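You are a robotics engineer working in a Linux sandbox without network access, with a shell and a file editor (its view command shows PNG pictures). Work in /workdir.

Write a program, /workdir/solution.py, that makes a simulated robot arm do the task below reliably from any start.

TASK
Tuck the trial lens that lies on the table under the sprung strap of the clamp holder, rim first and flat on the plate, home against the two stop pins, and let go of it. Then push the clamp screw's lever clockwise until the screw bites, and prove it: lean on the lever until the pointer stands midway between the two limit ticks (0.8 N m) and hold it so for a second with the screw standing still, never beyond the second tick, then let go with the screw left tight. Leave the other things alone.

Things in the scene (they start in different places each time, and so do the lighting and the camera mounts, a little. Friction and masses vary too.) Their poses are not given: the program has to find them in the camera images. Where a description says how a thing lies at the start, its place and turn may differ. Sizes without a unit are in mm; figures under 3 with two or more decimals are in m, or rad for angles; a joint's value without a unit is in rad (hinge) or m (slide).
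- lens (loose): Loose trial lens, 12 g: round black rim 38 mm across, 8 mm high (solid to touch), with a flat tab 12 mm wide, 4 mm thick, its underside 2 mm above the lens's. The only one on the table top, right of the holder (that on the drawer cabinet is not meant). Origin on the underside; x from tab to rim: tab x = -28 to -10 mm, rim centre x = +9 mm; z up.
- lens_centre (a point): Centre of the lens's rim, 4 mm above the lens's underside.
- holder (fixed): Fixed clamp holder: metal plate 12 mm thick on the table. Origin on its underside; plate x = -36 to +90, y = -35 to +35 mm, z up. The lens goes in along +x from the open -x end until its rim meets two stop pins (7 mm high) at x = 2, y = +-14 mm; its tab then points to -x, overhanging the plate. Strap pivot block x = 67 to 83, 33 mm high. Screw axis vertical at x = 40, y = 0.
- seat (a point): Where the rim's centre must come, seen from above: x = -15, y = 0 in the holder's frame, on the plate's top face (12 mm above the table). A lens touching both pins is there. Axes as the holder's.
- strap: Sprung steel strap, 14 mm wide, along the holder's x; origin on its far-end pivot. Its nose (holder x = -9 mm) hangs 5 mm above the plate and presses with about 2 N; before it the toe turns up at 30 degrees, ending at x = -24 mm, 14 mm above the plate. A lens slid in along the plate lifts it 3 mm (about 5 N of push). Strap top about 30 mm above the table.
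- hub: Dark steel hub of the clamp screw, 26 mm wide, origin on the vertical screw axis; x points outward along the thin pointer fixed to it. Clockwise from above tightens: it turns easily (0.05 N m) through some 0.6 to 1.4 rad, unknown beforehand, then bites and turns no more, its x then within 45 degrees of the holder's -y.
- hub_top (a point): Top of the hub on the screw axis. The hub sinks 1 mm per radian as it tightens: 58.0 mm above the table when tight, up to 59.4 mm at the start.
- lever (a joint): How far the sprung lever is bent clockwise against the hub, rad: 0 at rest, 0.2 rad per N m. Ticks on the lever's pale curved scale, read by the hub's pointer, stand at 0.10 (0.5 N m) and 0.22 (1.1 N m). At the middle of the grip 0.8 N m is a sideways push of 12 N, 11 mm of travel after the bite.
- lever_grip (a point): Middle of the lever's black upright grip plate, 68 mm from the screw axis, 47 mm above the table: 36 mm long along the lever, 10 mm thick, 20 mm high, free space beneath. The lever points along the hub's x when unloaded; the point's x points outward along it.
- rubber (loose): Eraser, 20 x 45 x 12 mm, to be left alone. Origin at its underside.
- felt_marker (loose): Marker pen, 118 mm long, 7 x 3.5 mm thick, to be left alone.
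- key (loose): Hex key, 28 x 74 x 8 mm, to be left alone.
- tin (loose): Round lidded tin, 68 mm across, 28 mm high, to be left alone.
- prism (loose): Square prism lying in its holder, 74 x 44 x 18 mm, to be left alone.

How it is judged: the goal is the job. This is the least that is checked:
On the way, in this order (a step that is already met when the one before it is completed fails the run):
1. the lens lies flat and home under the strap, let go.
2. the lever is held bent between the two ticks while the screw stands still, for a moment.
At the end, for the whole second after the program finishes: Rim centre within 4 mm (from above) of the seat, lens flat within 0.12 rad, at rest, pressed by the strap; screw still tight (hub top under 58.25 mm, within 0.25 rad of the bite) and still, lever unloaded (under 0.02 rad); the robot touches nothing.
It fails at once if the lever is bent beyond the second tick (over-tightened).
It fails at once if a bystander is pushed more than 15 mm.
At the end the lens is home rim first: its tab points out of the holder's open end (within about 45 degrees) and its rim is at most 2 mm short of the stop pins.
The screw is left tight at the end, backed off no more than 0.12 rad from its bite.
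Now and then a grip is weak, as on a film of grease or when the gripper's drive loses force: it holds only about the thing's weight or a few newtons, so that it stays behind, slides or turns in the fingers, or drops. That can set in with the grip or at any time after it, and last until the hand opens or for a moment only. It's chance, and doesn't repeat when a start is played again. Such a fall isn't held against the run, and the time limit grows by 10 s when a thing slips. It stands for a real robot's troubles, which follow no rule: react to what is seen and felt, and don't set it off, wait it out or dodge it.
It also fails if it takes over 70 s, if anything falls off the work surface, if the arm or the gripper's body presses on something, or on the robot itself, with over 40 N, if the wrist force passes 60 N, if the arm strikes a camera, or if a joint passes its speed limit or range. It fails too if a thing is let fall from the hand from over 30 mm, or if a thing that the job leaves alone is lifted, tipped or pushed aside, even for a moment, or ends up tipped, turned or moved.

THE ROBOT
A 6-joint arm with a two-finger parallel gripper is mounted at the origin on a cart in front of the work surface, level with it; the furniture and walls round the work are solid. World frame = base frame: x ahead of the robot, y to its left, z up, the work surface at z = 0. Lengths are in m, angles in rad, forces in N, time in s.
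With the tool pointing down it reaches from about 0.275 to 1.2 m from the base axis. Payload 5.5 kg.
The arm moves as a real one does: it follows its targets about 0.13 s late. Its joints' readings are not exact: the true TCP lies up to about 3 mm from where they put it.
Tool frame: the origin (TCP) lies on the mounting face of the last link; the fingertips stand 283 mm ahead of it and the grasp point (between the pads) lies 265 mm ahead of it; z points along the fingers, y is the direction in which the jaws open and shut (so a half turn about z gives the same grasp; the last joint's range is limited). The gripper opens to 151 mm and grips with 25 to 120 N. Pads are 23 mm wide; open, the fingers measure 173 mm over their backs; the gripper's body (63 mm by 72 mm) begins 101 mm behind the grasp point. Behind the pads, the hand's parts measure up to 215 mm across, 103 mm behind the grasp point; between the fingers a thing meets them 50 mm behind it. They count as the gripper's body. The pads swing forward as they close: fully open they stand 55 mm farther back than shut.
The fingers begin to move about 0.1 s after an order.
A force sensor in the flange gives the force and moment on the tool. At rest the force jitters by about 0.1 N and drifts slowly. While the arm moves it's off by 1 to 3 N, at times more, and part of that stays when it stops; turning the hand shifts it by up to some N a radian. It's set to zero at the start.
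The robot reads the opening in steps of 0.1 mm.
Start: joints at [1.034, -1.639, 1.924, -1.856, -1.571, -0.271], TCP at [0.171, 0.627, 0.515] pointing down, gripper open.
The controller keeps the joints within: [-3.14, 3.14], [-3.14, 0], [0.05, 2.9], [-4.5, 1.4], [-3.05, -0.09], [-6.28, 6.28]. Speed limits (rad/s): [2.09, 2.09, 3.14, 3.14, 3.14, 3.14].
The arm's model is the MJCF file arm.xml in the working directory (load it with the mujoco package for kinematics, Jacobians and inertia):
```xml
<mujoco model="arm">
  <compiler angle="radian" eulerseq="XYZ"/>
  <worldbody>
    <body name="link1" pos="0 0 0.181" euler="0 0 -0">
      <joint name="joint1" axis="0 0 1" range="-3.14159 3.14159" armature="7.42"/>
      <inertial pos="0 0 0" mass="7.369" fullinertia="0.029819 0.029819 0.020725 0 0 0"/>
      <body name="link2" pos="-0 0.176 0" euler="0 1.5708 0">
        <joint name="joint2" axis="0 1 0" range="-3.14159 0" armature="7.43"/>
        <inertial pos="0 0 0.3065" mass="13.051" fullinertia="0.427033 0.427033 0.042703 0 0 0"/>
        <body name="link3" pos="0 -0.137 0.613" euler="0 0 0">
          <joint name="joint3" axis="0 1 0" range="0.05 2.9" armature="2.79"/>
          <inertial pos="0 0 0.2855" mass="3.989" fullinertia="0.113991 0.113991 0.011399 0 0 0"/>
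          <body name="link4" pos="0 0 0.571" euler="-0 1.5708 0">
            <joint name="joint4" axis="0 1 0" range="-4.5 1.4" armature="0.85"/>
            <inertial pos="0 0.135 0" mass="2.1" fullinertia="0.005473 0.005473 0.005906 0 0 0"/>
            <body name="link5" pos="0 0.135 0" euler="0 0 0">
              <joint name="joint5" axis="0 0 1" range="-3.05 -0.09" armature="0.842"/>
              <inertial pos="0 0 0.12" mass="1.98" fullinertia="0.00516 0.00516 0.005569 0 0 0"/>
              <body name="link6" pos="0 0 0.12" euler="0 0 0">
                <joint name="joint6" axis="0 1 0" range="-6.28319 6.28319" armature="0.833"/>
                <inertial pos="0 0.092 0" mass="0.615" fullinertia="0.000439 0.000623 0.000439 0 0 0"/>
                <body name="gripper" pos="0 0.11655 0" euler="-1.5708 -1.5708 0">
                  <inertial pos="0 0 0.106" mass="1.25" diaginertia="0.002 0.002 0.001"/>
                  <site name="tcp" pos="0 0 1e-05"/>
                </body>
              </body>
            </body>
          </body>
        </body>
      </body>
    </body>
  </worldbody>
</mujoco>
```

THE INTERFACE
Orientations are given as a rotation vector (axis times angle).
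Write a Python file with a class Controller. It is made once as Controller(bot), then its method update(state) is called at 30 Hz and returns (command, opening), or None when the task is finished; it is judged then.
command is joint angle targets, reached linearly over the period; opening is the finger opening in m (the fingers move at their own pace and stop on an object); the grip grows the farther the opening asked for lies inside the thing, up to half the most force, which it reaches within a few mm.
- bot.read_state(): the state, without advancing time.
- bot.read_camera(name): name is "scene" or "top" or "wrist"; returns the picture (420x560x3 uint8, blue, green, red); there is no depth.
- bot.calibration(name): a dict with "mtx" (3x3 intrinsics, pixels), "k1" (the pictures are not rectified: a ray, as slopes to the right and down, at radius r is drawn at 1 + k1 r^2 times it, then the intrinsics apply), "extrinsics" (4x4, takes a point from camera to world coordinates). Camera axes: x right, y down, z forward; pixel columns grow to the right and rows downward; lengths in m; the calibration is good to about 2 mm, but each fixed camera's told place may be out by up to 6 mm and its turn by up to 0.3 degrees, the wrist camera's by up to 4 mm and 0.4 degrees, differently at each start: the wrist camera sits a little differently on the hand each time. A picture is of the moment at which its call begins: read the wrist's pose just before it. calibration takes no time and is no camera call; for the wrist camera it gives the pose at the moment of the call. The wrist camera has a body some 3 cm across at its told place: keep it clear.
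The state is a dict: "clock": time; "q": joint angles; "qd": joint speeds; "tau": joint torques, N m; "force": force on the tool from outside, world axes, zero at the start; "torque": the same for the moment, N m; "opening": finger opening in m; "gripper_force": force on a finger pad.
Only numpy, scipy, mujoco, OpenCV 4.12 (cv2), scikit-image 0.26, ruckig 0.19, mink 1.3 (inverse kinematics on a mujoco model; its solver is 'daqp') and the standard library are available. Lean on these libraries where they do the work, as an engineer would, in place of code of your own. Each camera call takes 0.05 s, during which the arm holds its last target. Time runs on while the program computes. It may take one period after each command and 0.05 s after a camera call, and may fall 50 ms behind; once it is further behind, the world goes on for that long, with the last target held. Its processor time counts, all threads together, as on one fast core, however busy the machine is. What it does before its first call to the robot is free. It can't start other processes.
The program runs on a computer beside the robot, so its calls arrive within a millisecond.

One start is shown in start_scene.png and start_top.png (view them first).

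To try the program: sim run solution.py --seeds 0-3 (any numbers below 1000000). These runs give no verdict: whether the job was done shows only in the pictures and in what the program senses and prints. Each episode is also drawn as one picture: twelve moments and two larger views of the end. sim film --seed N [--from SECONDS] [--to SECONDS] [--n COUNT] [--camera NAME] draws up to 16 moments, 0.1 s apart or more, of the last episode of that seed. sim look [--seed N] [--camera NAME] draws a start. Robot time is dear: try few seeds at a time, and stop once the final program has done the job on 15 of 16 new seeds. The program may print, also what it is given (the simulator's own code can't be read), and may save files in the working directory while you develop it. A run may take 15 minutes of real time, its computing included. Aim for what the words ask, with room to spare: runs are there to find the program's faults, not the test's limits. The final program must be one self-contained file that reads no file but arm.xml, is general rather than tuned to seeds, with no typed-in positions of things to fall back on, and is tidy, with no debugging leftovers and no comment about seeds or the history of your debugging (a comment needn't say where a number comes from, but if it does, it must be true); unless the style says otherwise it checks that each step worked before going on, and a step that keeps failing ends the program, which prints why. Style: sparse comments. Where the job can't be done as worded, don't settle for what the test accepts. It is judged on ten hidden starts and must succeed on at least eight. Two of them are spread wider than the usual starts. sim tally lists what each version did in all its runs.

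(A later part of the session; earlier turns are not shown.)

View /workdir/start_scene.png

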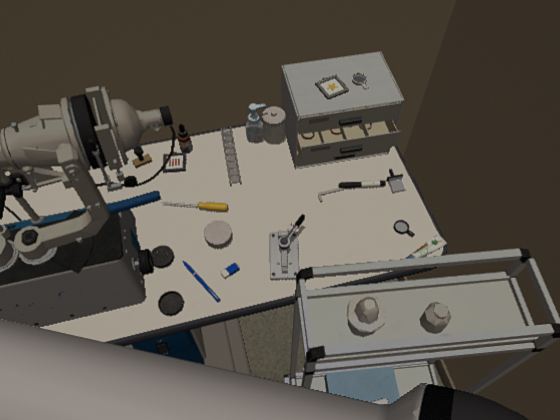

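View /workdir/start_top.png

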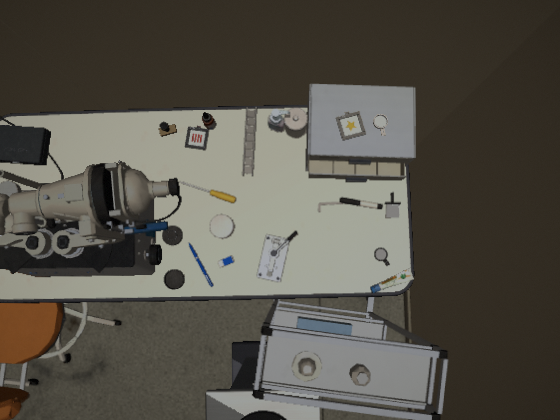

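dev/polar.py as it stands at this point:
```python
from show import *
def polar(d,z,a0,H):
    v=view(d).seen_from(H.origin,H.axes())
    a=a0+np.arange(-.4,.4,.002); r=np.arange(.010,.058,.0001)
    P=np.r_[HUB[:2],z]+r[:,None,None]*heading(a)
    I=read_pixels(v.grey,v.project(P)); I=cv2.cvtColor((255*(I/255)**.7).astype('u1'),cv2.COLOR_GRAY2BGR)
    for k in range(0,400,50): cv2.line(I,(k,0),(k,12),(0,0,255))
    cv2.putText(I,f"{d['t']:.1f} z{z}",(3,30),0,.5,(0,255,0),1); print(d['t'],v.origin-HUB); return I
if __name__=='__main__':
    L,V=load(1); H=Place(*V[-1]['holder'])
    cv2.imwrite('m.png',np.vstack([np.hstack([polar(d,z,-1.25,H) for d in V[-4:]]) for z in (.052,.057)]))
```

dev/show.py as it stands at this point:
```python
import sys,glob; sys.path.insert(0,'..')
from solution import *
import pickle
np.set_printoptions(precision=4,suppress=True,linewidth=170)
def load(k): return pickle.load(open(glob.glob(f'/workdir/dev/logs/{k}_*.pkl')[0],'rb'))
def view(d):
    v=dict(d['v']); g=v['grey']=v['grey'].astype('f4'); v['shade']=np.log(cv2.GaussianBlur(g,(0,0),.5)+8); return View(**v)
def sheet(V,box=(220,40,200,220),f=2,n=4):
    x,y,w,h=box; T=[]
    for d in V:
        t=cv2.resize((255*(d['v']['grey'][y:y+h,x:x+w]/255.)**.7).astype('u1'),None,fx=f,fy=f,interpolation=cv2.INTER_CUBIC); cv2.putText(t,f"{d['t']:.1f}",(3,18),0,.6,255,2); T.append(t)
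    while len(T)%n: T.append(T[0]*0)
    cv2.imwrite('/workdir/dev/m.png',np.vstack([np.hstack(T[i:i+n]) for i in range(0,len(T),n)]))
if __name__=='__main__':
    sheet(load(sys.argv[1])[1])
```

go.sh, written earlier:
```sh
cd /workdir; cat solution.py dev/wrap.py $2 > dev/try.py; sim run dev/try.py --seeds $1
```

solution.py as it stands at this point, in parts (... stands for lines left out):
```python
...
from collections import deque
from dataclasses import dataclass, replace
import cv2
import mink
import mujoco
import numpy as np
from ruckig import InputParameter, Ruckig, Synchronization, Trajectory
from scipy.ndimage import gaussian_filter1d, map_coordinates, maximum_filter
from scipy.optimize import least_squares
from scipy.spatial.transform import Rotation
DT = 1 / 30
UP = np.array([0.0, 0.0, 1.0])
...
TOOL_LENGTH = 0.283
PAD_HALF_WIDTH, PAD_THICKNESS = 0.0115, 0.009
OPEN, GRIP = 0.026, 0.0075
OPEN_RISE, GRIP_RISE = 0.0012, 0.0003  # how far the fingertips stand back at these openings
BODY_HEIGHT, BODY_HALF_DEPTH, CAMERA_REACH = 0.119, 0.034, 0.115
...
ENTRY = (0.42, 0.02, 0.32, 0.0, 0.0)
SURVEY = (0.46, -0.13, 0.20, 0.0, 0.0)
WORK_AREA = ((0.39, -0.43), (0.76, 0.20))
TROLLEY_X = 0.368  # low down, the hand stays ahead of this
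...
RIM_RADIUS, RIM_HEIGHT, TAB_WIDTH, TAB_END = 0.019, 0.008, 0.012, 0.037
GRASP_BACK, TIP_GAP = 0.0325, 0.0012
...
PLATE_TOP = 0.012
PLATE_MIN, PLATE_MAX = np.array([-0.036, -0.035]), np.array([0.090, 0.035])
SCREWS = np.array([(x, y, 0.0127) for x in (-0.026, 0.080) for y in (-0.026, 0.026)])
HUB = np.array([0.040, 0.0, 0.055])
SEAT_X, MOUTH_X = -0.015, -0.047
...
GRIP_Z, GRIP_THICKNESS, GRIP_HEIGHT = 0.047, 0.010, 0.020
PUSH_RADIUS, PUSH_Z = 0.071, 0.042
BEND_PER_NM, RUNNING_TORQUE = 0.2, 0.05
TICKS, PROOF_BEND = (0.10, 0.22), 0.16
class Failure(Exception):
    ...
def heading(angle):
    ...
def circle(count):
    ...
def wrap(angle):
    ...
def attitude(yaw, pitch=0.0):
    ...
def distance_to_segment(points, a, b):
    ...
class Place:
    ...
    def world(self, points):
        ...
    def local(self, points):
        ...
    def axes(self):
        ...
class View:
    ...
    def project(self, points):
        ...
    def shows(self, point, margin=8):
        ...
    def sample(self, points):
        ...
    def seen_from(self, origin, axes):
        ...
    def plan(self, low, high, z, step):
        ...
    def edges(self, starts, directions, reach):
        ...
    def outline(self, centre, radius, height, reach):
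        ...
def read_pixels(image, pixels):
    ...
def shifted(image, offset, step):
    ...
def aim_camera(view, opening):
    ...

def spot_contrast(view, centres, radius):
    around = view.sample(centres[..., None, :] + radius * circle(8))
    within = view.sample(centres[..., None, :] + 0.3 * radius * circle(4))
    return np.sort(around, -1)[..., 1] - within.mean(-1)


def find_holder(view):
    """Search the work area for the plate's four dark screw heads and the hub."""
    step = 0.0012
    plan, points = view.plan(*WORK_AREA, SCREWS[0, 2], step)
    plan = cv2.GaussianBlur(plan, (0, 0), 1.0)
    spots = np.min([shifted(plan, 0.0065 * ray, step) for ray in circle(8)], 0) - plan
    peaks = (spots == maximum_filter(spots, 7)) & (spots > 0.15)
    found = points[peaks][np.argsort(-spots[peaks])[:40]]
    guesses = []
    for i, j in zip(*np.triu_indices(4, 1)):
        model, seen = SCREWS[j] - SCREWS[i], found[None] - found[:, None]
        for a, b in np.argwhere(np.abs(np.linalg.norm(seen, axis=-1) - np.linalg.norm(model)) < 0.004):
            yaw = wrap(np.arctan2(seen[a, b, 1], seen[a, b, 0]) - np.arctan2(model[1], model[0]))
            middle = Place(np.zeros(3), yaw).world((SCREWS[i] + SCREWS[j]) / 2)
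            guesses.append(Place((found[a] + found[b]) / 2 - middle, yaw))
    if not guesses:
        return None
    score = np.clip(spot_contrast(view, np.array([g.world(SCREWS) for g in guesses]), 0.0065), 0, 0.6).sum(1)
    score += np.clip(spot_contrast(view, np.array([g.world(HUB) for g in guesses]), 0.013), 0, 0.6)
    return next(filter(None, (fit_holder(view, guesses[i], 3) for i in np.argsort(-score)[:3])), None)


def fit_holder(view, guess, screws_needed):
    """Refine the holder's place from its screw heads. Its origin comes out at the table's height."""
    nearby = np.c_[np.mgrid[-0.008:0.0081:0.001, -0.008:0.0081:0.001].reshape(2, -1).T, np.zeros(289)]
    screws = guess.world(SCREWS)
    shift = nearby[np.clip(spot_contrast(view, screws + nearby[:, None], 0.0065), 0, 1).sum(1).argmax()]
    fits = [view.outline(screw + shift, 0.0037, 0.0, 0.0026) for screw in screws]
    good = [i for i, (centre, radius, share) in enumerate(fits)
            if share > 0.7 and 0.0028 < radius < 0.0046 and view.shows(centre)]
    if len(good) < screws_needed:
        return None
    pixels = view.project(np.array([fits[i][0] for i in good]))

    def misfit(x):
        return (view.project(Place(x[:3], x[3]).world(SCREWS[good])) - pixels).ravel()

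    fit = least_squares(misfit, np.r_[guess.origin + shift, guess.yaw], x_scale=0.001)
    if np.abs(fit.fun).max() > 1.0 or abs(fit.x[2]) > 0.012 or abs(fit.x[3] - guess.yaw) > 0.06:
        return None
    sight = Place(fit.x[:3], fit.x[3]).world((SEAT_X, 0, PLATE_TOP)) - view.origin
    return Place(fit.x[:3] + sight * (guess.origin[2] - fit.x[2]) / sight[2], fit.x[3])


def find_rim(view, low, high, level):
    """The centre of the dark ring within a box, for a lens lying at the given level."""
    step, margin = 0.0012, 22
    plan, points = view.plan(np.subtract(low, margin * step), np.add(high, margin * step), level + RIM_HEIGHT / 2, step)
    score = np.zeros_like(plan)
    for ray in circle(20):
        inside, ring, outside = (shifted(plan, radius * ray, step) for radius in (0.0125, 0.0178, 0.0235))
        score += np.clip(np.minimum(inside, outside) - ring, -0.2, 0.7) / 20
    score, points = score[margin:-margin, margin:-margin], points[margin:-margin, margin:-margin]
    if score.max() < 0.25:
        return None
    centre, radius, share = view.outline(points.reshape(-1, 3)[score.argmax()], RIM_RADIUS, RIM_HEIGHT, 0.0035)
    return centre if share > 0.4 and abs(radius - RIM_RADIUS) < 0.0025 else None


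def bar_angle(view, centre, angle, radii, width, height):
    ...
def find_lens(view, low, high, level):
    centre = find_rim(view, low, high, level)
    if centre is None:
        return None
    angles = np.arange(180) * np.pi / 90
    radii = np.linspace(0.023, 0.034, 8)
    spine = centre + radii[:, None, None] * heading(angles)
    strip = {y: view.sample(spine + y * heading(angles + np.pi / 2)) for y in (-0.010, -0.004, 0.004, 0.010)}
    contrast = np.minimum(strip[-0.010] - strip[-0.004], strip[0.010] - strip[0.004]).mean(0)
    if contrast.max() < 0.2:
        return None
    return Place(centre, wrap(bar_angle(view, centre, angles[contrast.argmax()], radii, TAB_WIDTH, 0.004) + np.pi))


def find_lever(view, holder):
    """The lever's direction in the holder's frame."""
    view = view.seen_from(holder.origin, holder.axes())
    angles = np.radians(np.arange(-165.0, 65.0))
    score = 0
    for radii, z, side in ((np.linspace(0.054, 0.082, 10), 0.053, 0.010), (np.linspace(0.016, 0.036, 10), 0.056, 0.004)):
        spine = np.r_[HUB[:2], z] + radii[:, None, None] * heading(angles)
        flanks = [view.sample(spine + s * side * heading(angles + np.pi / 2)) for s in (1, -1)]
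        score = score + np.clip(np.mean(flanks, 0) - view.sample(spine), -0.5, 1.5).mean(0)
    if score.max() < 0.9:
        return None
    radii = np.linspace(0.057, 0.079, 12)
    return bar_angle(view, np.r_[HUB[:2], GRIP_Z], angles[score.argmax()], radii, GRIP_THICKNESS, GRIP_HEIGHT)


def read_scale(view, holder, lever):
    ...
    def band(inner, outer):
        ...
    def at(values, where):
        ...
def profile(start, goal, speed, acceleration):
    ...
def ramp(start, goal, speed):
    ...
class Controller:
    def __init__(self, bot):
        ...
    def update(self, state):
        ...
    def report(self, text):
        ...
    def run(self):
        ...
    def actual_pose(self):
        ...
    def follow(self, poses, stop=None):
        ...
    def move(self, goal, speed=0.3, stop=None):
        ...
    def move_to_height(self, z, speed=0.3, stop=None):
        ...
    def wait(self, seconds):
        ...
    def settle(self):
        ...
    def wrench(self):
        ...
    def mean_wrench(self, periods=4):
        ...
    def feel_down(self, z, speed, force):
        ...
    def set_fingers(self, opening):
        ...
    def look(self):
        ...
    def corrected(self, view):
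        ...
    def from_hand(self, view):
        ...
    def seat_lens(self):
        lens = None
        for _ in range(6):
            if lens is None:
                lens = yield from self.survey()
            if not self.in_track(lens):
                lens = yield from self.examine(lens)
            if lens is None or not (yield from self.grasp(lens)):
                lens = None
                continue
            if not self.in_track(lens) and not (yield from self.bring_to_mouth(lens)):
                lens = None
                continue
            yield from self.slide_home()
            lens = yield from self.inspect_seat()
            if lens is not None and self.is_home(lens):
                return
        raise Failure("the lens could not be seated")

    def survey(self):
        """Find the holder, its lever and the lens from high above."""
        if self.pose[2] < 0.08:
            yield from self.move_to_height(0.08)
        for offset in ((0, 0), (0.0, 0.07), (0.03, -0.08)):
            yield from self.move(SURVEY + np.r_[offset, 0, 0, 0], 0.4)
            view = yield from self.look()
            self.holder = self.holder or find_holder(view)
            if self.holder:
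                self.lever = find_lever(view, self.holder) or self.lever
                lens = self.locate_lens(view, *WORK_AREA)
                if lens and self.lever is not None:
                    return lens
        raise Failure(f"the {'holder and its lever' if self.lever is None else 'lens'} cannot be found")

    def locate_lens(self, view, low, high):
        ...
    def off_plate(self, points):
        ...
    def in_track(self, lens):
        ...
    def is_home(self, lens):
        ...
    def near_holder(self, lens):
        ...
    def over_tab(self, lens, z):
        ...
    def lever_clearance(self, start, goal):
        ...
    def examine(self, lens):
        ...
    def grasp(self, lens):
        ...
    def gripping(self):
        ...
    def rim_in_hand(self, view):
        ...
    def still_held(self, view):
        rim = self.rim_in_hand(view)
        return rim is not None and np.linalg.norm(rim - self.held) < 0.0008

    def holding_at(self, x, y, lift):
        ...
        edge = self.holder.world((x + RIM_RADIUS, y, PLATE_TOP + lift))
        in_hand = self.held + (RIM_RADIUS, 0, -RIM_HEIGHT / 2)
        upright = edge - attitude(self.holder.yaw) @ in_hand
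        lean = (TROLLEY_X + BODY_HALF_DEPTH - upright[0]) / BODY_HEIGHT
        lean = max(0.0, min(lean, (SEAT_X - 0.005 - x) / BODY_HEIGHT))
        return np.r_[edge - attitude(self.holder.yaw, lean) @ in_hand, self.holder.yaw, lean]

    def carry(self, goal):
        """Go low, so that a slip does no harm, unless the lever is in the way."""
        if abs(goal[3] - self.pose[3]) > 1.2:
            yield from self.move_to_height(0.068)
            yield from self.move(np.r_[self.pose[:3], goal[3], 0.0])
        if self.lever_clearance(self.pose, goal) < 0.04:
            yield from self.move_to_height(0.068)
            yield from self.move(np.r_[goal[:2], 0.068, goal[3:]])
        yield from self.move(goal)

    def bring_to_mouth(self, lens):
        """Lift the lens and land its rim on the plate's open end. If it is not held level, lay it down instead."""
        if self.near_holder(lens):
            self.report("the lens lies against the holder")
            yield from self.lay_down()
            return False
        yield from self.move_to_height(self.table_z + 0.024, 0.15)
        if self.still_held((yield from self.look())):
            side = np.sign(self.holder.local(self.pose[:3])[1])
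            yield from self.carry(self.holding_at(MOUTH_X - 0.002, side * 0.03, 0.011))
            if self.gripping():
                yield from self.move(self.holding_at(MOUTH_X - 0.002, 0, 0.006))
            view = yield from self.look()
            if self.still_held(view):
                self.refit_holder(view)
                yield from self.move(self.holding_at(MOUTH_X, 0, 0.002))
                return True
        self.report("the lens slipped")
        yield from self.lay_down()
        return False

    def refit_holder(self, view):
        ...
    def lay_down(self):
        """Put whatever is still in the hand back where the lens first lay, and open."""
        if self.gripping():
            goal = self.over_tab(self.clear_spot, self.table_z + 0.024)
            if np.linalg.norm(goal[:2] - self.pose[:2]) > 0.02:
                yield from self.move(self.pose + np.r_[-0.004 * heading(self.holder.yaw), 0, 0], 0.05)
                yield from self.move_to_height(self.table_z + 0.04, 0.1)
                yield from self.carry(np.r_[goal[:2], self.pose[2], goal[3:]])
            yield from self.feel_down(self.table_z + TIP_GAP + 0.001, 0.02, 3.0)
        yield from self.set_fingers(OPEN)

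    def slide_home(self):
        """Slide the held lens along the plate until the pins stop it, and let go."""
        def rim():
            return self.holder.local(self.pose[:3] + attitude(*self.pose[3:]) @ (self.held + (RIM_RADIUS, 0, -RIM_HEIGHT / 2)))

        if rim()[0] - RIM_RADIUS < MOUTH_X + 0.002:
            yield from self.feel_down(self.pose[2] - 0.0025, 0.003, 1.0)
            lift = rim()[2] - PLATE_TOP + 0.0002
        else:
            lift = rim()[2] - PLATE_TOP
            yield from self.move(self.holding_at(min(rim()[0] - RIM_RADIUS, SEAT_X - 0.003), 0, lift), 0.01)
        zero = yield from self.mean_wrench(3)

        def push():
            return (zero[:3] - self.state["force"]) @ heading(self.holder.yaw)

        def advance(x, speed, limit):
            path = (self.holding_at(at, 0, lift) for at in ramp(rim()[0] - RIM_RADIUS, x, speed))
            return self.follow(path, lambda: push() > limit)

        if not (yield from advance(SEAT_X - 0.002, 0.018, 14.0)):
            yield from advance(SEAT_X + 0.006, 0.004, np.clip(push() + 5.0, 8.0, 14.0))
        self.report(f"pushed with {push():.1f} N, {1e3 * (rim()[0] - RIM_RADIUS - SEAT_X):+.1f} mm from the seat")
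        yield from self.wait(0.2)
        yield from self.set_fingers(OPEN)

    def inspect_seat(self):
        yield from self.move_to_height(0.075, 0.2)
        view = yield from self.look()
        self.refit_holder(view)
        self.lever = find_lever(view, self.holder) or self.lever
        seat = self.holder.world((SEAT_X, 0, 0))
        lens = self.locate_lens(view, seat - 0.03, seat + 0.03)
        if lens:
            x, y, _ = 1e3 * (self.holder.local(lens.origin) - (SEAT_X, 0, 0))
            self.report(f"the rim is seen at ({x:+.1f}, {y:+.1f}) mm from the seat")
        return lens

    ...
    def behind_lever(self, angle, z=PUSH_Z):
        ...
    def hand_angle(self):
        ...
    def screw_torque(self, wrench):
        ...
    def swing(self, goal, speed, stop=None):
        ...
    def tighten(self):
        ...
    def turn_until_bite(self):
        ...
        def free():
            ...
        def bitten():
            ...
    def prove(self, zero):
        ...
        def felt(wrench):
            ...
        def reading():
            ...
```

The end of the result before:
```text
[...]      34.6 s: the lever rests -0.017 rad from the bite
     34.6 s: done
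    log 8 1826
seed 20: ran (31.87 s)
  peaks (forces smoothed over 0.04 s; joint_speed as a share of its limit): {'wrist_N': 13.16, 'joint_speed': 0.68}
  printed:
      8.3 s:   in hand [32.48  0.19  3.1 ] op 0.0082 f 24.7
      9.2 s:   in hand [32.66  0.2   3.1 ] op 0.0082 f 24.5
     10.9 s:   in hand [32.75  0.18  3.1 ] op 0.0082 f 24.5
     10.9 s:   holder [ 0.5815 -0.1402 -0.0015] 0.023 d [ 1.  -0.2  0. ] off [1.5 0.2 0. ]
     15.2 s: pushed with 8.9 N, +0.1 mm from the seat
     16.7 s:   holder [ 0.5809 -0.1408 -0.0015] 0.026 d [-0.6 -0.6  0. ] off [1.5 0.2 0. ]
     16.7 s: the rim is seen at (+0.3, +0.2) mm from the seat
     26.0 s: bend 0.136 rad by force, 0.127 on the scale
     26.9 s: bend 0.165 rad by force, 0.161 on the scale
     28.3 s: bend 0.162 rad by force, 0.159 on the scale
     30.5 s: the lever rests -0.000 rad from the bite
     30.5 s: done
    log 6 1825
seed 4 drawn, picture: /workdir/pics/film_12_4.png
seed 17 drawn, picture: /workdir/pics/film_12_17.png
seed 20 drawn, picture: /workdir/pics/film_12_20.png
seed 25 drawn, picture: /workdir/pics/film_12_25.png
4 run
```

```bash
cd /workdir/dev; python -c "
from polar import *
R=[[],[]]
for k in (5,6,7,8,9):
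  L,V=load(k); H=Place(*V[-1]['holder']); a=V[-2]['pose'][3]-H.yaw+np.pi+.1
  R[0].append(polar(V[-2],.055,a,H)); R[1].append(polar(V[-1],.055,a+.1,H))
cv2.imwrite('m.png',np.vstack([np.hstack(r) for r in R]))
L,V=load(9); H=Place(*V[5]['holder'])
for i,(p,a,o,st) in enumerate(L):
  t=st['clock']
  if 9<t<16.2 and i%4==0: print(round(t,2),(H.local(a[:3])*1e3).round(2),a[4].round(3),st['force'].round(1),st['opening'],round(st['gripper_force'],1))
"
```

View /workdir/dev/m.png

```text
32.1833 [-0.0014  0.0308  0.2102]
34.4667 [-0.0104  0.0291  0.2493]
28.3333 [-0.0188  0.0211  0.2106]
30.5167 [-0.0239  0.0151  0.25  ]
32.3667 [-0.0042  0.0256  0.2119]
34.6167 [-0.0114  0.0234  0.2511]
32.3 [-0.012   0.0254  0.2106]
34.65 [-0.0192  0.0206  0.2496]
32.9 [-0.0032  0.0258  0.2118]
35.05 [-0.0098  0.0241  0.251 ]
9.08 [  70.78 -289.44   23.92] -0.0 [-0.2  1.8 -0.2] 0.00819 24.2
9.27 [  70.59 -289.14   24.01] 0.0 [ 0.2  1.  -0.3] 0.00819 24.2
9.4 [  67.37 -283.81   24.17] 0.003 [ 0.3  0.4 -0.2] 0.00819 24.2
9.53 [  56.11 -264.67   24.88] 0.015 [ 0.7 -0.1  0.7] 0.00819 24.2
9.67 [  36.51 -231.22   25.93] 0.034 [0.7 1.5 0.8] 0.00819 24.2
9.8 [  13.53 -192.2    27.11] 0.056 [0.7 0.9 1. ] 0.00819 24.2
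9.93 [ -10.14 -152.24   28.26] 0.079 [0.7 1.2 0.2] 0.00819 24.2
10.07 [ -33.9  -112.23   29.43] 0.102 [-0.2  2.2 -0.2] 0.00819 24.2
10.2 [-56.37 -74.64  30.43] 0.124 [0.5 5.4 0.8] 0.00819 24.2
10.33 [-72.41 -48.28  31.14] 0.139 [-0.8  4.5 -0.3] 0.00819 24.2
10.47 [-79.39 -37.08  31.41] 0.146 [0.3 3.8 0.4] 0.00819 24.2
10.6 [-80.85 -33.93  31.41] 0.148 [0.7 2.5 0.1] 0.00819 24.2
10.73 [-81.04 -26.45  30.25] 0.148 [ 0.6  1.7 -0. ] 0.00819 24.2
10.87 [-81.17 -13.8   28.14] 0.149 [0.2 4.1 0.3] 0.00819 24.2
11.0 [-81.31  -6.24  26.84] 0.149 [1.  3.9 0. ] 0.00819 24.2
11.13 [-81.28  -4.52  26.59] 0.149 [0.6 3.4 0.4] 0.00819 24.2
11.32 [-81.26  -4.22  26.54] 0.149 [0.6 3.2 0.2] 0.00819 24.2
11.45 [-80.79  -3.64  25.82] 0.146 [0.9 3.4 0.5] 0.00819 24.2
11.58 [-79.83  -1.53  23.2 ] 0.136 [ 0.4  3.4 -0.3] 0.00819 24.2
11.72 [-79.39  -0.42  21.86] 0.132 [ 0.9  3.5 -0.1] 0.00819 24.2
11.85 [-79.25  -0.26  21.63] 0.131 [0.8 3.3 0.5] 0.00819 24.2
11.98 [-79.2   -0.22  21.6 ] 0.13 [0.9 3.3 0.3] 0.00819 24.2
12.12 [-79.16  -0.25  21.48] 0.13 [1.  3.4 0.3] 0.00819 24.2
12.25 [-79.19  -0.24  21.12] 0.13 [ 1.1  3.7 -0.1] 0.00819 24.2
12.38 [-79.18  -0.23  20.72] 0.13 [1.  3.3 0.8] 0.00819 24.2
12.52 [-79.17  -0.24  20.34] 0.13 [0.8 3.6 0.6] 0.00819 24.3
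12.65 [-79.14  -0.24  19.96] 0.13 [0.8 3.8 1.3] 0.00819 24.3
12.78 [-79.12  -0.26  19.91] 0.13 [0.6 3.5 1.3] 0.00819 24.3
12.92 [-78.99  -0.26  20.04] 0.129 [0.3 3.3 1.1] 0.00819 24.3
13.05 [-77.79  -0.29  19.6 ] 0.119 [0.1 3.6 1.3] 0.00819 24.3
13.18 [-75.81  -0.26  18.67] 0.101 [0.6 3.4 0.9] 0.00819 24.3
13.32 [-73.6   -0.24  17.63] 0.081 [0.1 3.9 1.5] 0.00819 24.3
13.45 [-71.28  -0.25  16.62] 0.061 [0.3 3.5 0.8] 0.00819 24.3
13.58 [-68.99  -0.23  15.55] 0.041 [-0.   3.8  0.7] 0.00819 24.3
13.72 [-66.63  -0.24  14.52] 0.021 [-0.2  3.6  0.5] 0.00819 24.3
13.85 [-64.71  -0.14  13.48] 0.006 [-4.5  3.5  3.5] 0.00819 24.6
13.98 [-62.31  -0.16  13.31] 0.002 [-5.5  3.7  4.7] 0.00819 24.7
14.12 [-59.62  -0.27  13.46] 0.0 [-2.6  3.7  4.5] 0.00819 24.7
14.25 [-57.1   -0.32  13.53] 0.0 [-2.7  3.5  4.6] 0.00819 24.8
14.38 [-54.68  -0.34  13.54] 0.0 [-3.3  3.6  5.6] 0.00819 24.8
14.52 [-52.24  -0.37  13.6 ] -0.0 [-3.2  3.5  6.1] 0.00819 24.9
14.65 [-50.41  -0.36  13.59] -0.0 [-2.9  3.5  5.8] 0.00819 24.8
14.78 [-49.79  -0.38  13.6 ] -0.0 [-3.   3.3  6. ] 0.00819 24.9
14.92 [-49.57  -0.35  13.59] -0.0 [-3.   3.3  6.2] 0.00819 24.9
15.05 [-49.14  -0.37  13.6 ] -0.0 [-3.   2.9  5.8] 0.00819 24.9
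15.18 [-48.64  -0.35  13.59] -0.0 [-3.3  2.9  5.9] 0.00819 24.9
15.32 [-48.12  -0.35  13.58] -0.0 [-2.7  3.2  5.7] 0.00819 24.9
15.45 [-47.57  -0.35  13.59] -0.0 [-3.2  3.4  6.2] 0.00819 24.9
15.58 [-47.19  -0.38  13.53] 0.0 [-6.   3.   7.8] 0.00819 25.1
15.72 [-46.97  -0.35  13.41] 0.001 [-9.5  3.1 10.8] 0.00819 25.4
15.85 [-47.09  -0.46  13.45] 0.001 [-5.6  2.9  7.5] 0.00819 25.0
15.98 [-47.09  -0.46  13.49] 0.001 [-4.4  3.   6.2] 0.00819 24.9
16.12 [-47.01  -0.36  13.44] 0.001 [0.3 3.2 0.4] 0.025578 0.0
```

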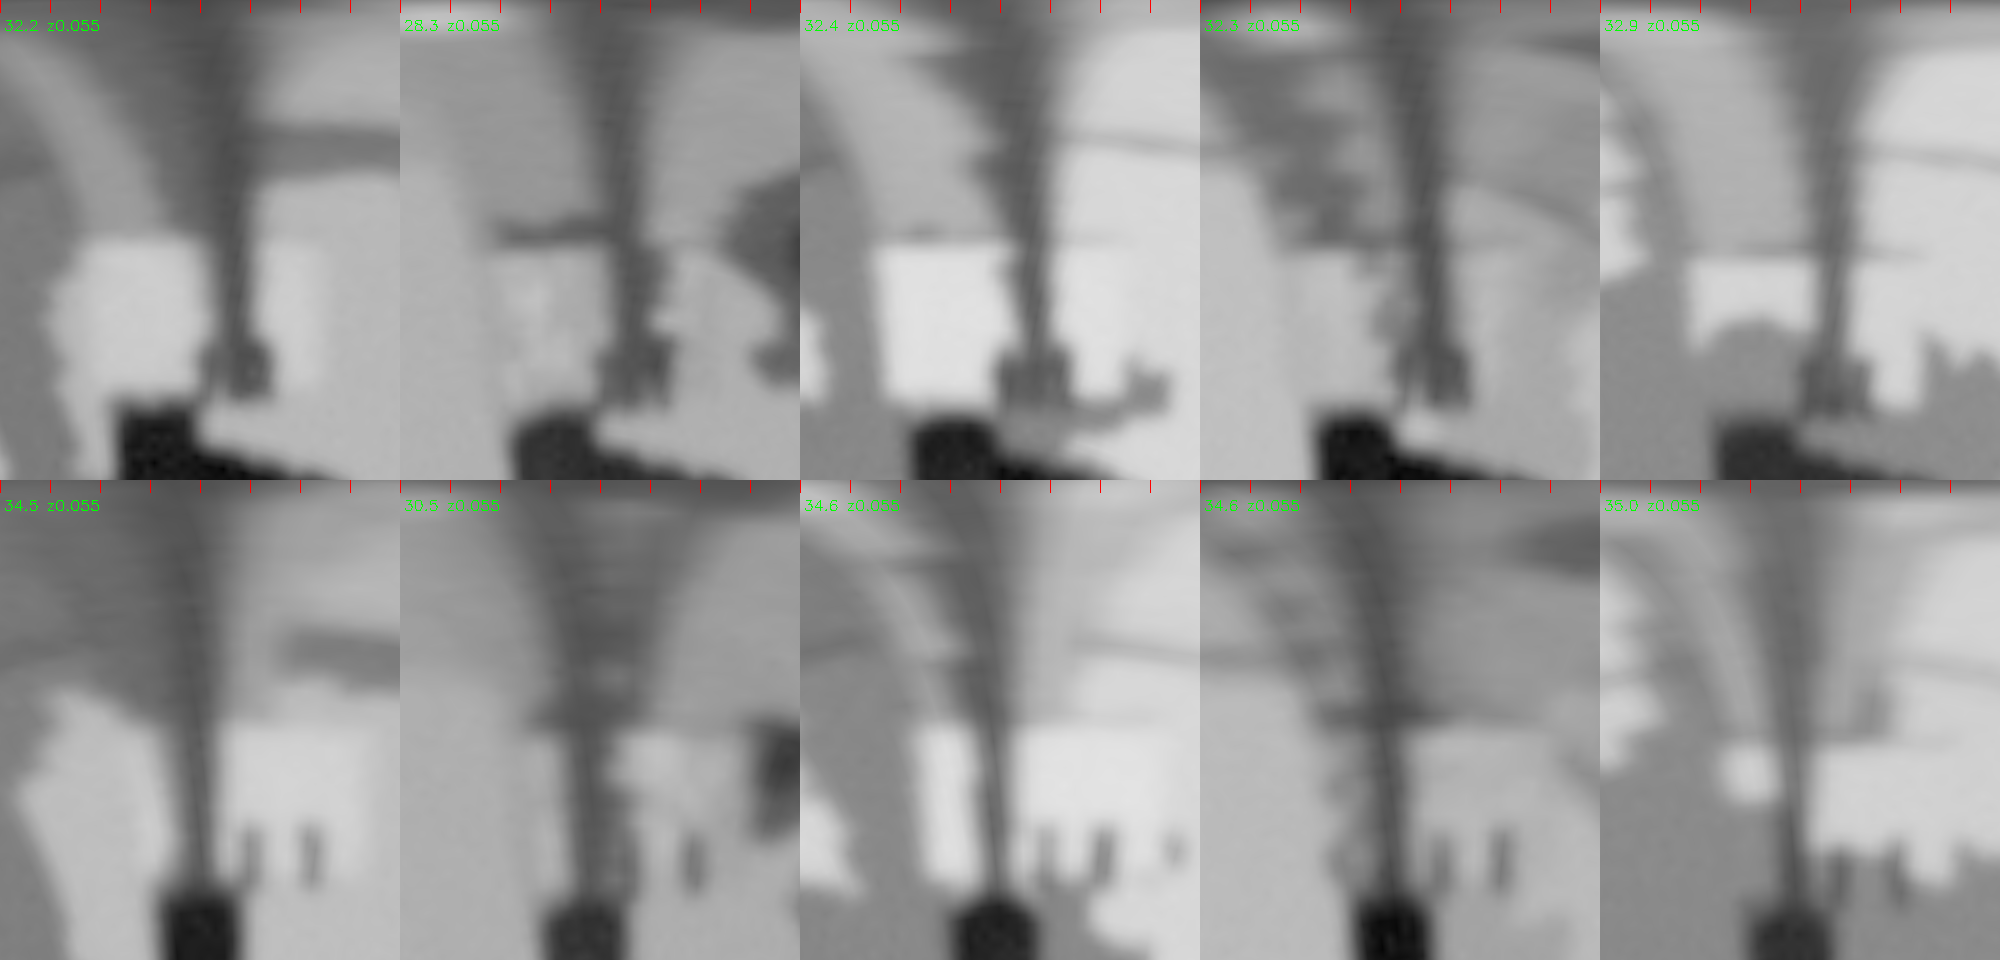

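```bash
cd /workdir; python - <<'E'
s=open('solution.py').read()
def rep(a,b):
    global s
    assert s.count(a)==1,a
    s=s.replace(a,b)
a=s.index("        lens = None\n        for _ in range(6):"); b=s.index("    def survey(self):")
s=s[:a]+'''        lens = None
        for _ in range(5):
            lens = yield from self.examine(lens or (yield from self.survey()))
            held = lens and (yield from self.grasp(lens))
            if held and (self.in_track(lens) or (yield from self.bring_to_mouth(lens))):
                yield from self.slide_home()
                lens = yield from self.inspect_seat()
                if lens and self.is_home(lens):
                    return
            else:
                lens = None
        raise Failure("the lens could not be seated")

'''+s[b:]
rep("np.linalg.norm(rim - self.held) < 0.0008","np.linalg.norm(rim - self.held) < 0.0012")
rep("side * 0.03, 0.011","side * 0.04, 0.011")
rep('''                yield from self.move(self.holding_at(MOUTH_X, 0, 0.002))
''','''                yield from self.move(self.holding_at(MOUTH_X, 0, 0.002))
                yield from self.feel_down(self.pose[2] - 0.0028, 0.004, 1.0)
''')
rep('''    def carry(self, goal):''','''    def held_at(self):
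        """Where the held lens is: the inverse of holding_at."""
        edge = self.pose[:3] + attitude(*self.pose[3:]) @ (self.held + (RIM_RADIUS, 0, -RIM_HEIGHT / 2))
        return self.holder.local(edge) - (RIM_RADIUS, 0, PLATE_TOP)

    def carry(self, goal):''')
rep('''                yield from self.move(self.pose + np.r_[-0.004 * heading(self.holder.yaw), 0, 0], 0.05)
''','''                x, y, _ = self.held_at()
                if abs(y) < 0.03 and MOUTH_X < x < 0:
                    yield from self.move(self.pose + np.r_[(MOUTH_X - x) * heading(self.holder.yaw), 0, 0], 0.03)
''')
a=s.index("        def rim():"); b=s.index("    def inspect_seat(self):")
s=s[:a]+'''        x, _, lift = self.held_at()
        lift += 0.0004
        yield from self.move(self.holding_at(min(x, SEAT_X - 0.003), 0, lift), 0.01)
        zero = yield from self.mean_wrench(3)

        def push():
            return (zero[:3] - self.state["force"]) @ heading(self.holder.yaw)

        def advance(goal, speed, limit):
            path = (self.holding_at(at, 0, lift) for at in ramp(self.held_at()[0], goal, speed))
            return self.follow(path, lambda: push() > limit or not self.gripping())

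        if not (yield from advance(SEAT_X - 0.002, 0.018, 14.0)):
            yield from advance(SEAT_X + 0.006, 0.004, np.clip(push() + 5.0, 8.0, 14.0))
        self.report(f"pushed with {push():.1f} N, {1e3 * (self.held_at()[0] - SEAT_X):+.1f} mm from the seat")
        yield from self.wait(0.2)
        yield from self.set_fingers(OPEN)

'''+s[b:]
open('solution.py','w').write(s)
E
cd dev; cat > marg.py <<'E'
from show import *
import solution as S, inspect, re
src=inspect.getsource(S)
src=src.replace("    return centre if share > 0.4 and","    print('  rim %.2f r %.1f share %.2f'%(score.max(),radius*1e3,share),end=';')\n    return centre if share > 0.4 and")
src=src.replace("    if contrast.max() < 0.2:","    print(' tab %.2f'%contrast.max(),end=';')\n    if contrast.max() < 0.2:")
src=src.replace("    if score.max() < 0.9:","    print(' lever %.2f'%score.max(),end=';')\n    if score.max() < 0.9:")
src=src.replace("    if len(good) < screws_needed:","    print(' screws',np.round([f[2] for f in fits],2),np.round([f[1]*1e3 for f in fits],1),end=';')\n    if len(good) < screws_needed:")
src=src.replace("    if np.abs(fit.fun).max() > 1.0","    print(' res %.2f z %.1f'%(np.abs(fit.fun).max(),fit.x[2]*1e3),end=';')\n    if np.abs(fit.fun).max() > 1.0")
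G={'__name__':'solution'}; exec(src,G)
def gv(d): return G['View'](**view(d).__dict__)
for k in sys.argv[1:]:
    L,V=load(k); print('==',k)
    v=gv(V[0]); H=G['find_holder'](v); G['find_lens'](v,*WORK_AREA,0); G['find_lever'](v,H); print()
    if len(V)<6: continue
    for d in V[2:5]:
        p=d['pose']; c=np.array([.0325,0,.0031]); G['find_rim'](gv(d).seen_from(p[:3],attitude(*p[3:])),c-.008,c+.008,-.0009)
    print(); v=gv(V[5]); H=Place(*V[5]['holder']); G['fit_holder'](v,H,2); G['find_lever'](v,H); s=H.world((SEAT_X,0,0)); G['find_lens'](v,s-.03,s+.03,H.origin[2]+.012); G['find_lever'](gv(V[-1]),H); print()
E
python marg.py 1 5 6 7 8 9
```

```text
== 1
 screws [0.94 1.   0.96 0.  ] [3.3 3.3 3.4 5.3]; res 0.07 z 0.8;  rim 0.47 r 18.5 share 0.88; tab 0.68; lever 2.06;
  rim 0.59 r 18.4 share 0.88;  rim 0.59 r 18.5 share 0.94;  rim 0.52 r 18.4 share 0.77;
 screws [0.96 1.   1.   1.  ] [3.5 3.7 3.8 3.7]; res 0.19 z -0.8; lever 2.14;  rim 0.54 r 18.5 share 0.69; tab 1.07; lever 2.09;
== 5
 screws [1.   0.98 0.79 1.  ] [3.1 3.1 1.8 3.2]; res 0.09 z -2.9;  rim 0.69 r 17.7 share 0.60; tab 0.99; lever 1.94;
  rim 0.61 r 18.2 share 0.88;  rim 0.61 r 18.1 share 0.92;  rim 0.59 r 18.1 share 0.92;
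 screws [0.94 1.   1.   1.  ] [3.6 3.5 3.7 3.8]; res 0.06 z -3.1; lever 2.19;  rim 0.54 r 18.4 share 0.71; tab 0.82; lever 2.08;
== 6
 screws [1.   0.9  1.   0.98] [3.4 3.4 3.5 3.7]; res 0.07 z -1.0;  rim 0.62 r 18.0 share 0.75; tab 0.85; lever 1.04;
  rim 0.55 r 18.5 share 0.85;  rim 0.55 r 18.5 share 0.92;  rim 0.56 r 18.5 share 0.92;
 screws [1.   0.88 1.   1.  ] [3.7 3.7 3.9 4. ]; res 0.08 z -0.2; lever 2.04;  rim 0.51 r 18.7 share 0.71; tab 0.84; lever 2.03;
== 7
 screws [0.9  1.   0.65 1.  ] [2.9 3.2 2.1 3.3]; res 0.09 z 0.6;  rim 0.66 r 17.8 share 0.67; tab 0.94; lever 2.02;
  rim 0.60 r 18.4 share 0.90;  rim 0.60 r 18.4 share 0.90;  rim 0.53 r 18.5 share 0.77;
 screws [1.   1.   0.   0.98] [3.5 3.6 1.4 3.8]; res 0.03 z 2.0; lever 2.23;  rim 0.55 r 18.5 share 0.79; tab 0.92; lever 2.15;
== 8
 screws [0.96 0.94 1.   0.  ] [3.1 3.2 3.3 2.3]; res 0.04 z -0.2;  rim 0.57 r 18.6 share 0.79; tab 0.92; lever 2.06;
  rim 0.60 r 18.3 share 0.85;  rim 0.60 r 18.3 share 0.90;  rim 0.60 r 18.4 share 0.90;
 screws [1. 1. 1. 1.] [3.5 3.5 3.8 3.7]; res 0.08 z -1.3; lever 2.08;  rim 0.59 r 18.5 share 0.75; tab 0.89; lever 2.08;
== 9
 screws [0.98 0.96 0.38 1.  ] [3.2 3.2 1.8 3.4]; res 0.19 z -4.8;  rim 0.51 r 17.9 share 0.81; tab 0.85; lever 1.78;
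  rim 0.57 r 18.1 share 0.94;  rim 0.56 r 18.3 share 0.94;  rim 0.49 r 18.3 share 0.77;
 screws [0.98 1.   0.15 1.  ] [3.8 3.7 5.6 3.7]; res 0.07 z -3.6; lever 2.06;  rim 0.46 r 18.3 share 0.77; tab 0.68; lever 1.69;
```

```bash
cd /workdir; sed -i 's/0.0028 < radius < 0.0046/0.0024 < radius < 0.0046/' solution.py; cd dev; python -c "
from show import *
for k in (1,5,6,7,8,9):
  L,V=load(k); v=view(V[0]); H=find_holder(v); print(find_lever(v,H),find_lever(view(V[5]),Place(*V[5]['holder'])),find_lever(view(V[5]),H))
sheet([load(k)[1][0] for k in (6,9)],(130,0,330,230),3,2)
"
cat > inj.py <<'E'

_D=Controller
class Controller(_D):
    """Dev only: fake a slip by overriding the finger command."""
    mode=None; armed=True; t0=None; phase=''
    def carry(s,goal):
        s.phase='carry'; s.tp=s.state['clock']; yield from super().carry(goal); s.phase='mouth'; s.tp=s.state['clock']
    def slide_home(s):
        s.phase='slide'; s.tp=s.state['clock']; yield from super().slide_home(); s.phase=''
    def update(s,st):
        r=super().update(st)
        if r is None: return r
        q,o=r; ph,delay,op,dur=MODE
        if s.armed and s.phase==ph and st['clock']-s.tp>delay: s.armed=False; s.t0=st['clock']; s.report(f'INJECT {MODE}')
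        if s.t0 is not None:
            if o==OPEN or st['clock']-s.t0>dur: s.t0=None
            else: o=op
        return q,o
E
cd ..; i=0; for m in "('carry',0.7,.016,.4)" "('carry',0.2,.01195,20)" "('mouth',1.2,.016,.4)" "('slide',0.7,.0118,20)"; do (cat dev/inj.py; echo "MODE=$m") > dev/inj$i.py; i=$((i+1)); done
bash dev/go.sh 1 dev/inj0.py; bash dev/go.sh 2 dev/inj1.py; bash dev/go.sh 3 dev/inj2.py; bash dev/go.sh 5 dev/inj3.py
```

View /workdir/dev/m.png

```text
0.12554961416274102 0.09787495858134676 0.10325539170339981
-0.9571128713021118 -0.9687804967457616 -0.9086477538362301
-0.050931014526558016 -0.12165472283632628 -0.14586106709863245
-0.7133676726768581 -0.7188778408210488 -0.7408747420694901
0.10596648269214182 0.0924141090469095 0.027200951762924586
-0.596916651942272 -0.6055302979686616 -0.5993719342170944
seed 1: ran (57.13 s)
  peaks (forces smoothed over 0.04 s; joint_speed as a share of its limit): {'wrist_N': 12.77, 'joint_speed': 0.68}
  printed:
     10.4 s:   in hand [32.27  0.19  3.1 ] op 0.0082 f 24.7
     11.2 s:   in hand [32.44  0.24  3.1 ] op 0.0082 f 24.4
     11.9 s: INJECT ('carry', 0.7, 0.016, 0.4)
     12.4 s:   in hand None op 0.0160 f 0.0
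     12.4 s: the lens slipped
     21.1 s:   in hand [32.57  0.36  3.1 ] op 0.0082 f 24.6
     21.1 s: the lens lies against the holder
     30.8 s:   in hand [32.5   0.23  3.1 ] op 0.0082 f 24.6
     31.6 s:   in hand [32.78  0.32  3.1 ] op 0.0082 f 24.3
     33.2 s:   in hand [32.72  0.29  3.1 ] op 0.0082 f 24.3
     33.2 s:   holder [ 0.6054 -0.0783 -0.0015] 0.236 d [3.1 0.6 0. ] off [ 4.2 -0.7  0. ]
     37.7 s: pushed with 8.3 N, +0.6 mm from the seat
     39.1 s:   holder [ 0.6053 -0.0791 -0.0015] 0.238 d [-0.1 -0.8  0. ] off [ 4.2 -0.7  0. ]
     39.1 s: the rim is seen at (+0.5, +0.1) mm from the seat
     48.9 s: bend 0.132 rad by force, 0.137 on the scale
     50.9 s: bend 0.146 rad by force, 0.165 on the scale
     53.6 s: bend 0.147 rad by force, 0.165 on the scale
     55.8 s: the lever rests +0.007 rad from the bite
     55.8 s: done
    log 10 1977
seed 1 drawn, picture: /workdir/pics/film_13_1.png
1 run
seed 2: ran (43.78 s)
  peaks (forces smoothed over 0.04 s; joint_speed as a share of its limit): {'wrist_N': 21.38, 'joint_speed': 0.68}
  printed:
      8.1 s:   in hand [ 3.227e+01 -1.000e-02  3.100e+00] op 0.0082 f 24.8
      8.8 s:   in hand [32.42  0.09  3.1 ] op 0.0082 f 24.6
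      9.1 s: INJECT ('carry', 0.2, 0.01195, 20)
     10.5 s:   in hand None op 0.0120 f 0.0
     10.5 s: the lens slipped
     19.8 s:   in hand [33.04 -0.05  3.1 ] op 0.0082 f 24.6
     20.6 s:   in hand [33.22  0.07  3.1 ] op 0.0082 f 24.3
     22.1 s:   in hand [33.21  0.1   3.1 ] op 0.0082 f 24.3
     22.1 s:   holder [ 0.553  -0.1478 -0.0015] 0.189 d [0.1 1.9 0. ] off [ 0.8 -2.3  0. ]
     26.6 s: pushed with 9.3 N, +0.8 mm from the seat
     28.0 s:   holder [ 0.5532 -0.1487 -0.0015] 0.190 d [ 0.2 -0.9  0. ] off [ 0.8 -2.3  0. ]
     28.0 s: the rim is seen at (-0.1, -0.4) mm from the seat
     37.8 s: bend 0.134 rad by force, 0.125 on the scale
     38.7 s: bend 0.155 rad by force, 0.165 on the scale
     40.1 s: bend 0.154 rad by force, 0.163 on the scale
     42.4 s: the lever rests +0.004 rad from the bite
     42.4 s: done
    log 11 2001
seed 2 drawn, picture: /workdir/pics/film_14_2.png
1 run
seed 3: ran (66.37 s)
  peaks (forces smoothed over 0.04 s; joint_speed as a share of its limit): {'wrist_N': 11.17, 'joint_speed': 0.68}
  printed:
      8.3 s:   in hand [32.05  0.25  3.1 ] op 0.0082 f 24.9
      9.1 s:   in hand [32.15  0.34  3.1 ] op 0.0082 f 24.6
     11.4 s:   in hand [32.13  0.29  3.1 ] op 0.0082 f 24.6
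     11.4 s:   holder [ 0.55    0.0248 -0.0017] 0.124 d [ 2.8 -0.1 -0. ] off [1.1 0.2 0. ]
     11.8 s: INJECT ('mouth', 1.2, 0.016, 0.4)
     13.3 s: pushed with 0.0 N, -32.0 mm from the seat
     14.8 s:   holder [ 0.5499  0.0246 -0.0017] 0.124 d [-0.2 -0.2  0. ] off [1.1 0.2 0. ]
     23.2 s:   in hand [31.59 -0.34  3.1 ] op 0.0082 f 23.9
     23.2 s: the lens lies against the holder
     34.2 s:   in hand [32.42  0.34  3.1 ] op 0.0082 f 24.8
     35.0 s:   in hand [32.54  0.36  3.1 ] op 0.0082 f 24.5
     37.4 s:   in hand [32.55  0.36  3.1 ] op 0.0082 f 24.5
     37.4 s:   holder [ 0.5499  0.0247 -0.0017] 0.124 d [-0.   0.1  0. ] off [1.1 0.2 0. ]
     41.7 s: pushed with 8.2 N, +0.2 mm from the seat
     43.1 s:   holder [ 0.5498  0.0242 -0.0017] 0.123 d [-0.  -0.4  0. ] off [1.1 0.2 0. ]
     43.1 s: the rim is seen at (-0.1, -0.2) mm from the seat
     52.5 s: bend 0.135 rad by force, 0.137 on the scale
     54.5 s: bend 0.150 rad by force, 0.149 on the scale
     56.4 s: bend 0.156 rad by force, 0.169 on the scale
     58.2 s: bend 0.150 rad by force, 0.151 on the scale
     60.0 s: bend 0.154 rad by force, 0.165 on the scale
     62.7 s: bend 0.154 rad by force, 0.165 on the scale
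     65.0 s: the lever rests -0.021 rad from the bite
     65.0 s: done
    log 12 2022
seed 3 drawn, picture: /workdir/pics/film_15_3.png
1 run
seed 5: ran (60.62 s)
  peaks (forces smoothed over 0.04 s; joint_speed as a share of its limit): {'wrist_N': 24.23, 'joint_speed': 0.68}
  printed:
     10.3 s:   in hand [3.22e+01 3.00e-02 3.10e+00] op 0.0082 f 24.8
     11.2 s:   in hand [32.52  0.1   3.1 ] op 0.0082 f 24.5
     12.9 s:   in hand [32.47  0.08  3.1 ] op 0.0082 f 24.5
     12.9 s:   holder [ 0.5975 -0.0583 -0.0014] -0.108 d [1.8 1.  0. ] off [0.6 3.9 0. ]
     14.9 s: INJECT ('slide', 0.7, 0.0118, 20)
     15.6 s: pushed with 15.3 N, -14.8 mm from the seat
     17.1 s:   holder [ 0.5977 -0.059  -0.0014] -0.111 d [ 0.1 -0.7  0. ] off [0.6 3.9 0. ]
     25.4 s:   in hand [30.92 -0.62  3.1 ] op 0.0082 f 23.9
     25.4 s: the lens lies against the holder
     35.5 s:   in hand [32.53  0.11  3.1 ] op 0.0082 f 24.7
     36.3 s:   in hand [32.81  0.18  3.1 ] op 0.0082 f 24.4
     38.0 s:   in hand [32.73  0.1   3.1 ] op 0.0082 f 24.4
     38.0 s:   holder [ 0.5976 -0.0583 -0.0014] -0.107 d [-0.1  0.7  0. ] off [0.6 3.9 0. ]
     42.5 s: pushed with 8.7 N, +0.5 mm from the seat
     43.9 s:   holder [ 0.5977 -0.0592 -0.0014] -0.110 d [ 0.2 -0.9  0. ] off [0.6 3.9 0. ]
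     43.9 s: the rim is seen at (+0.0, +0.2) mm from the seat
     54.0 s: bend 0.135 rad by force, 0.123 on the scale
     55.4 s: bend 0.164 rad by force, 0.163 on the scale
     57.0 s: bend 0.162 rad by force, 0.161 on the scale
     59.3 s: the lever rests +0.007 rad from the bite
     59.3 s: done
    log 13 2043
seed 5 drawn, picture: /workdir/pics/film_16_5.png
1 run
```

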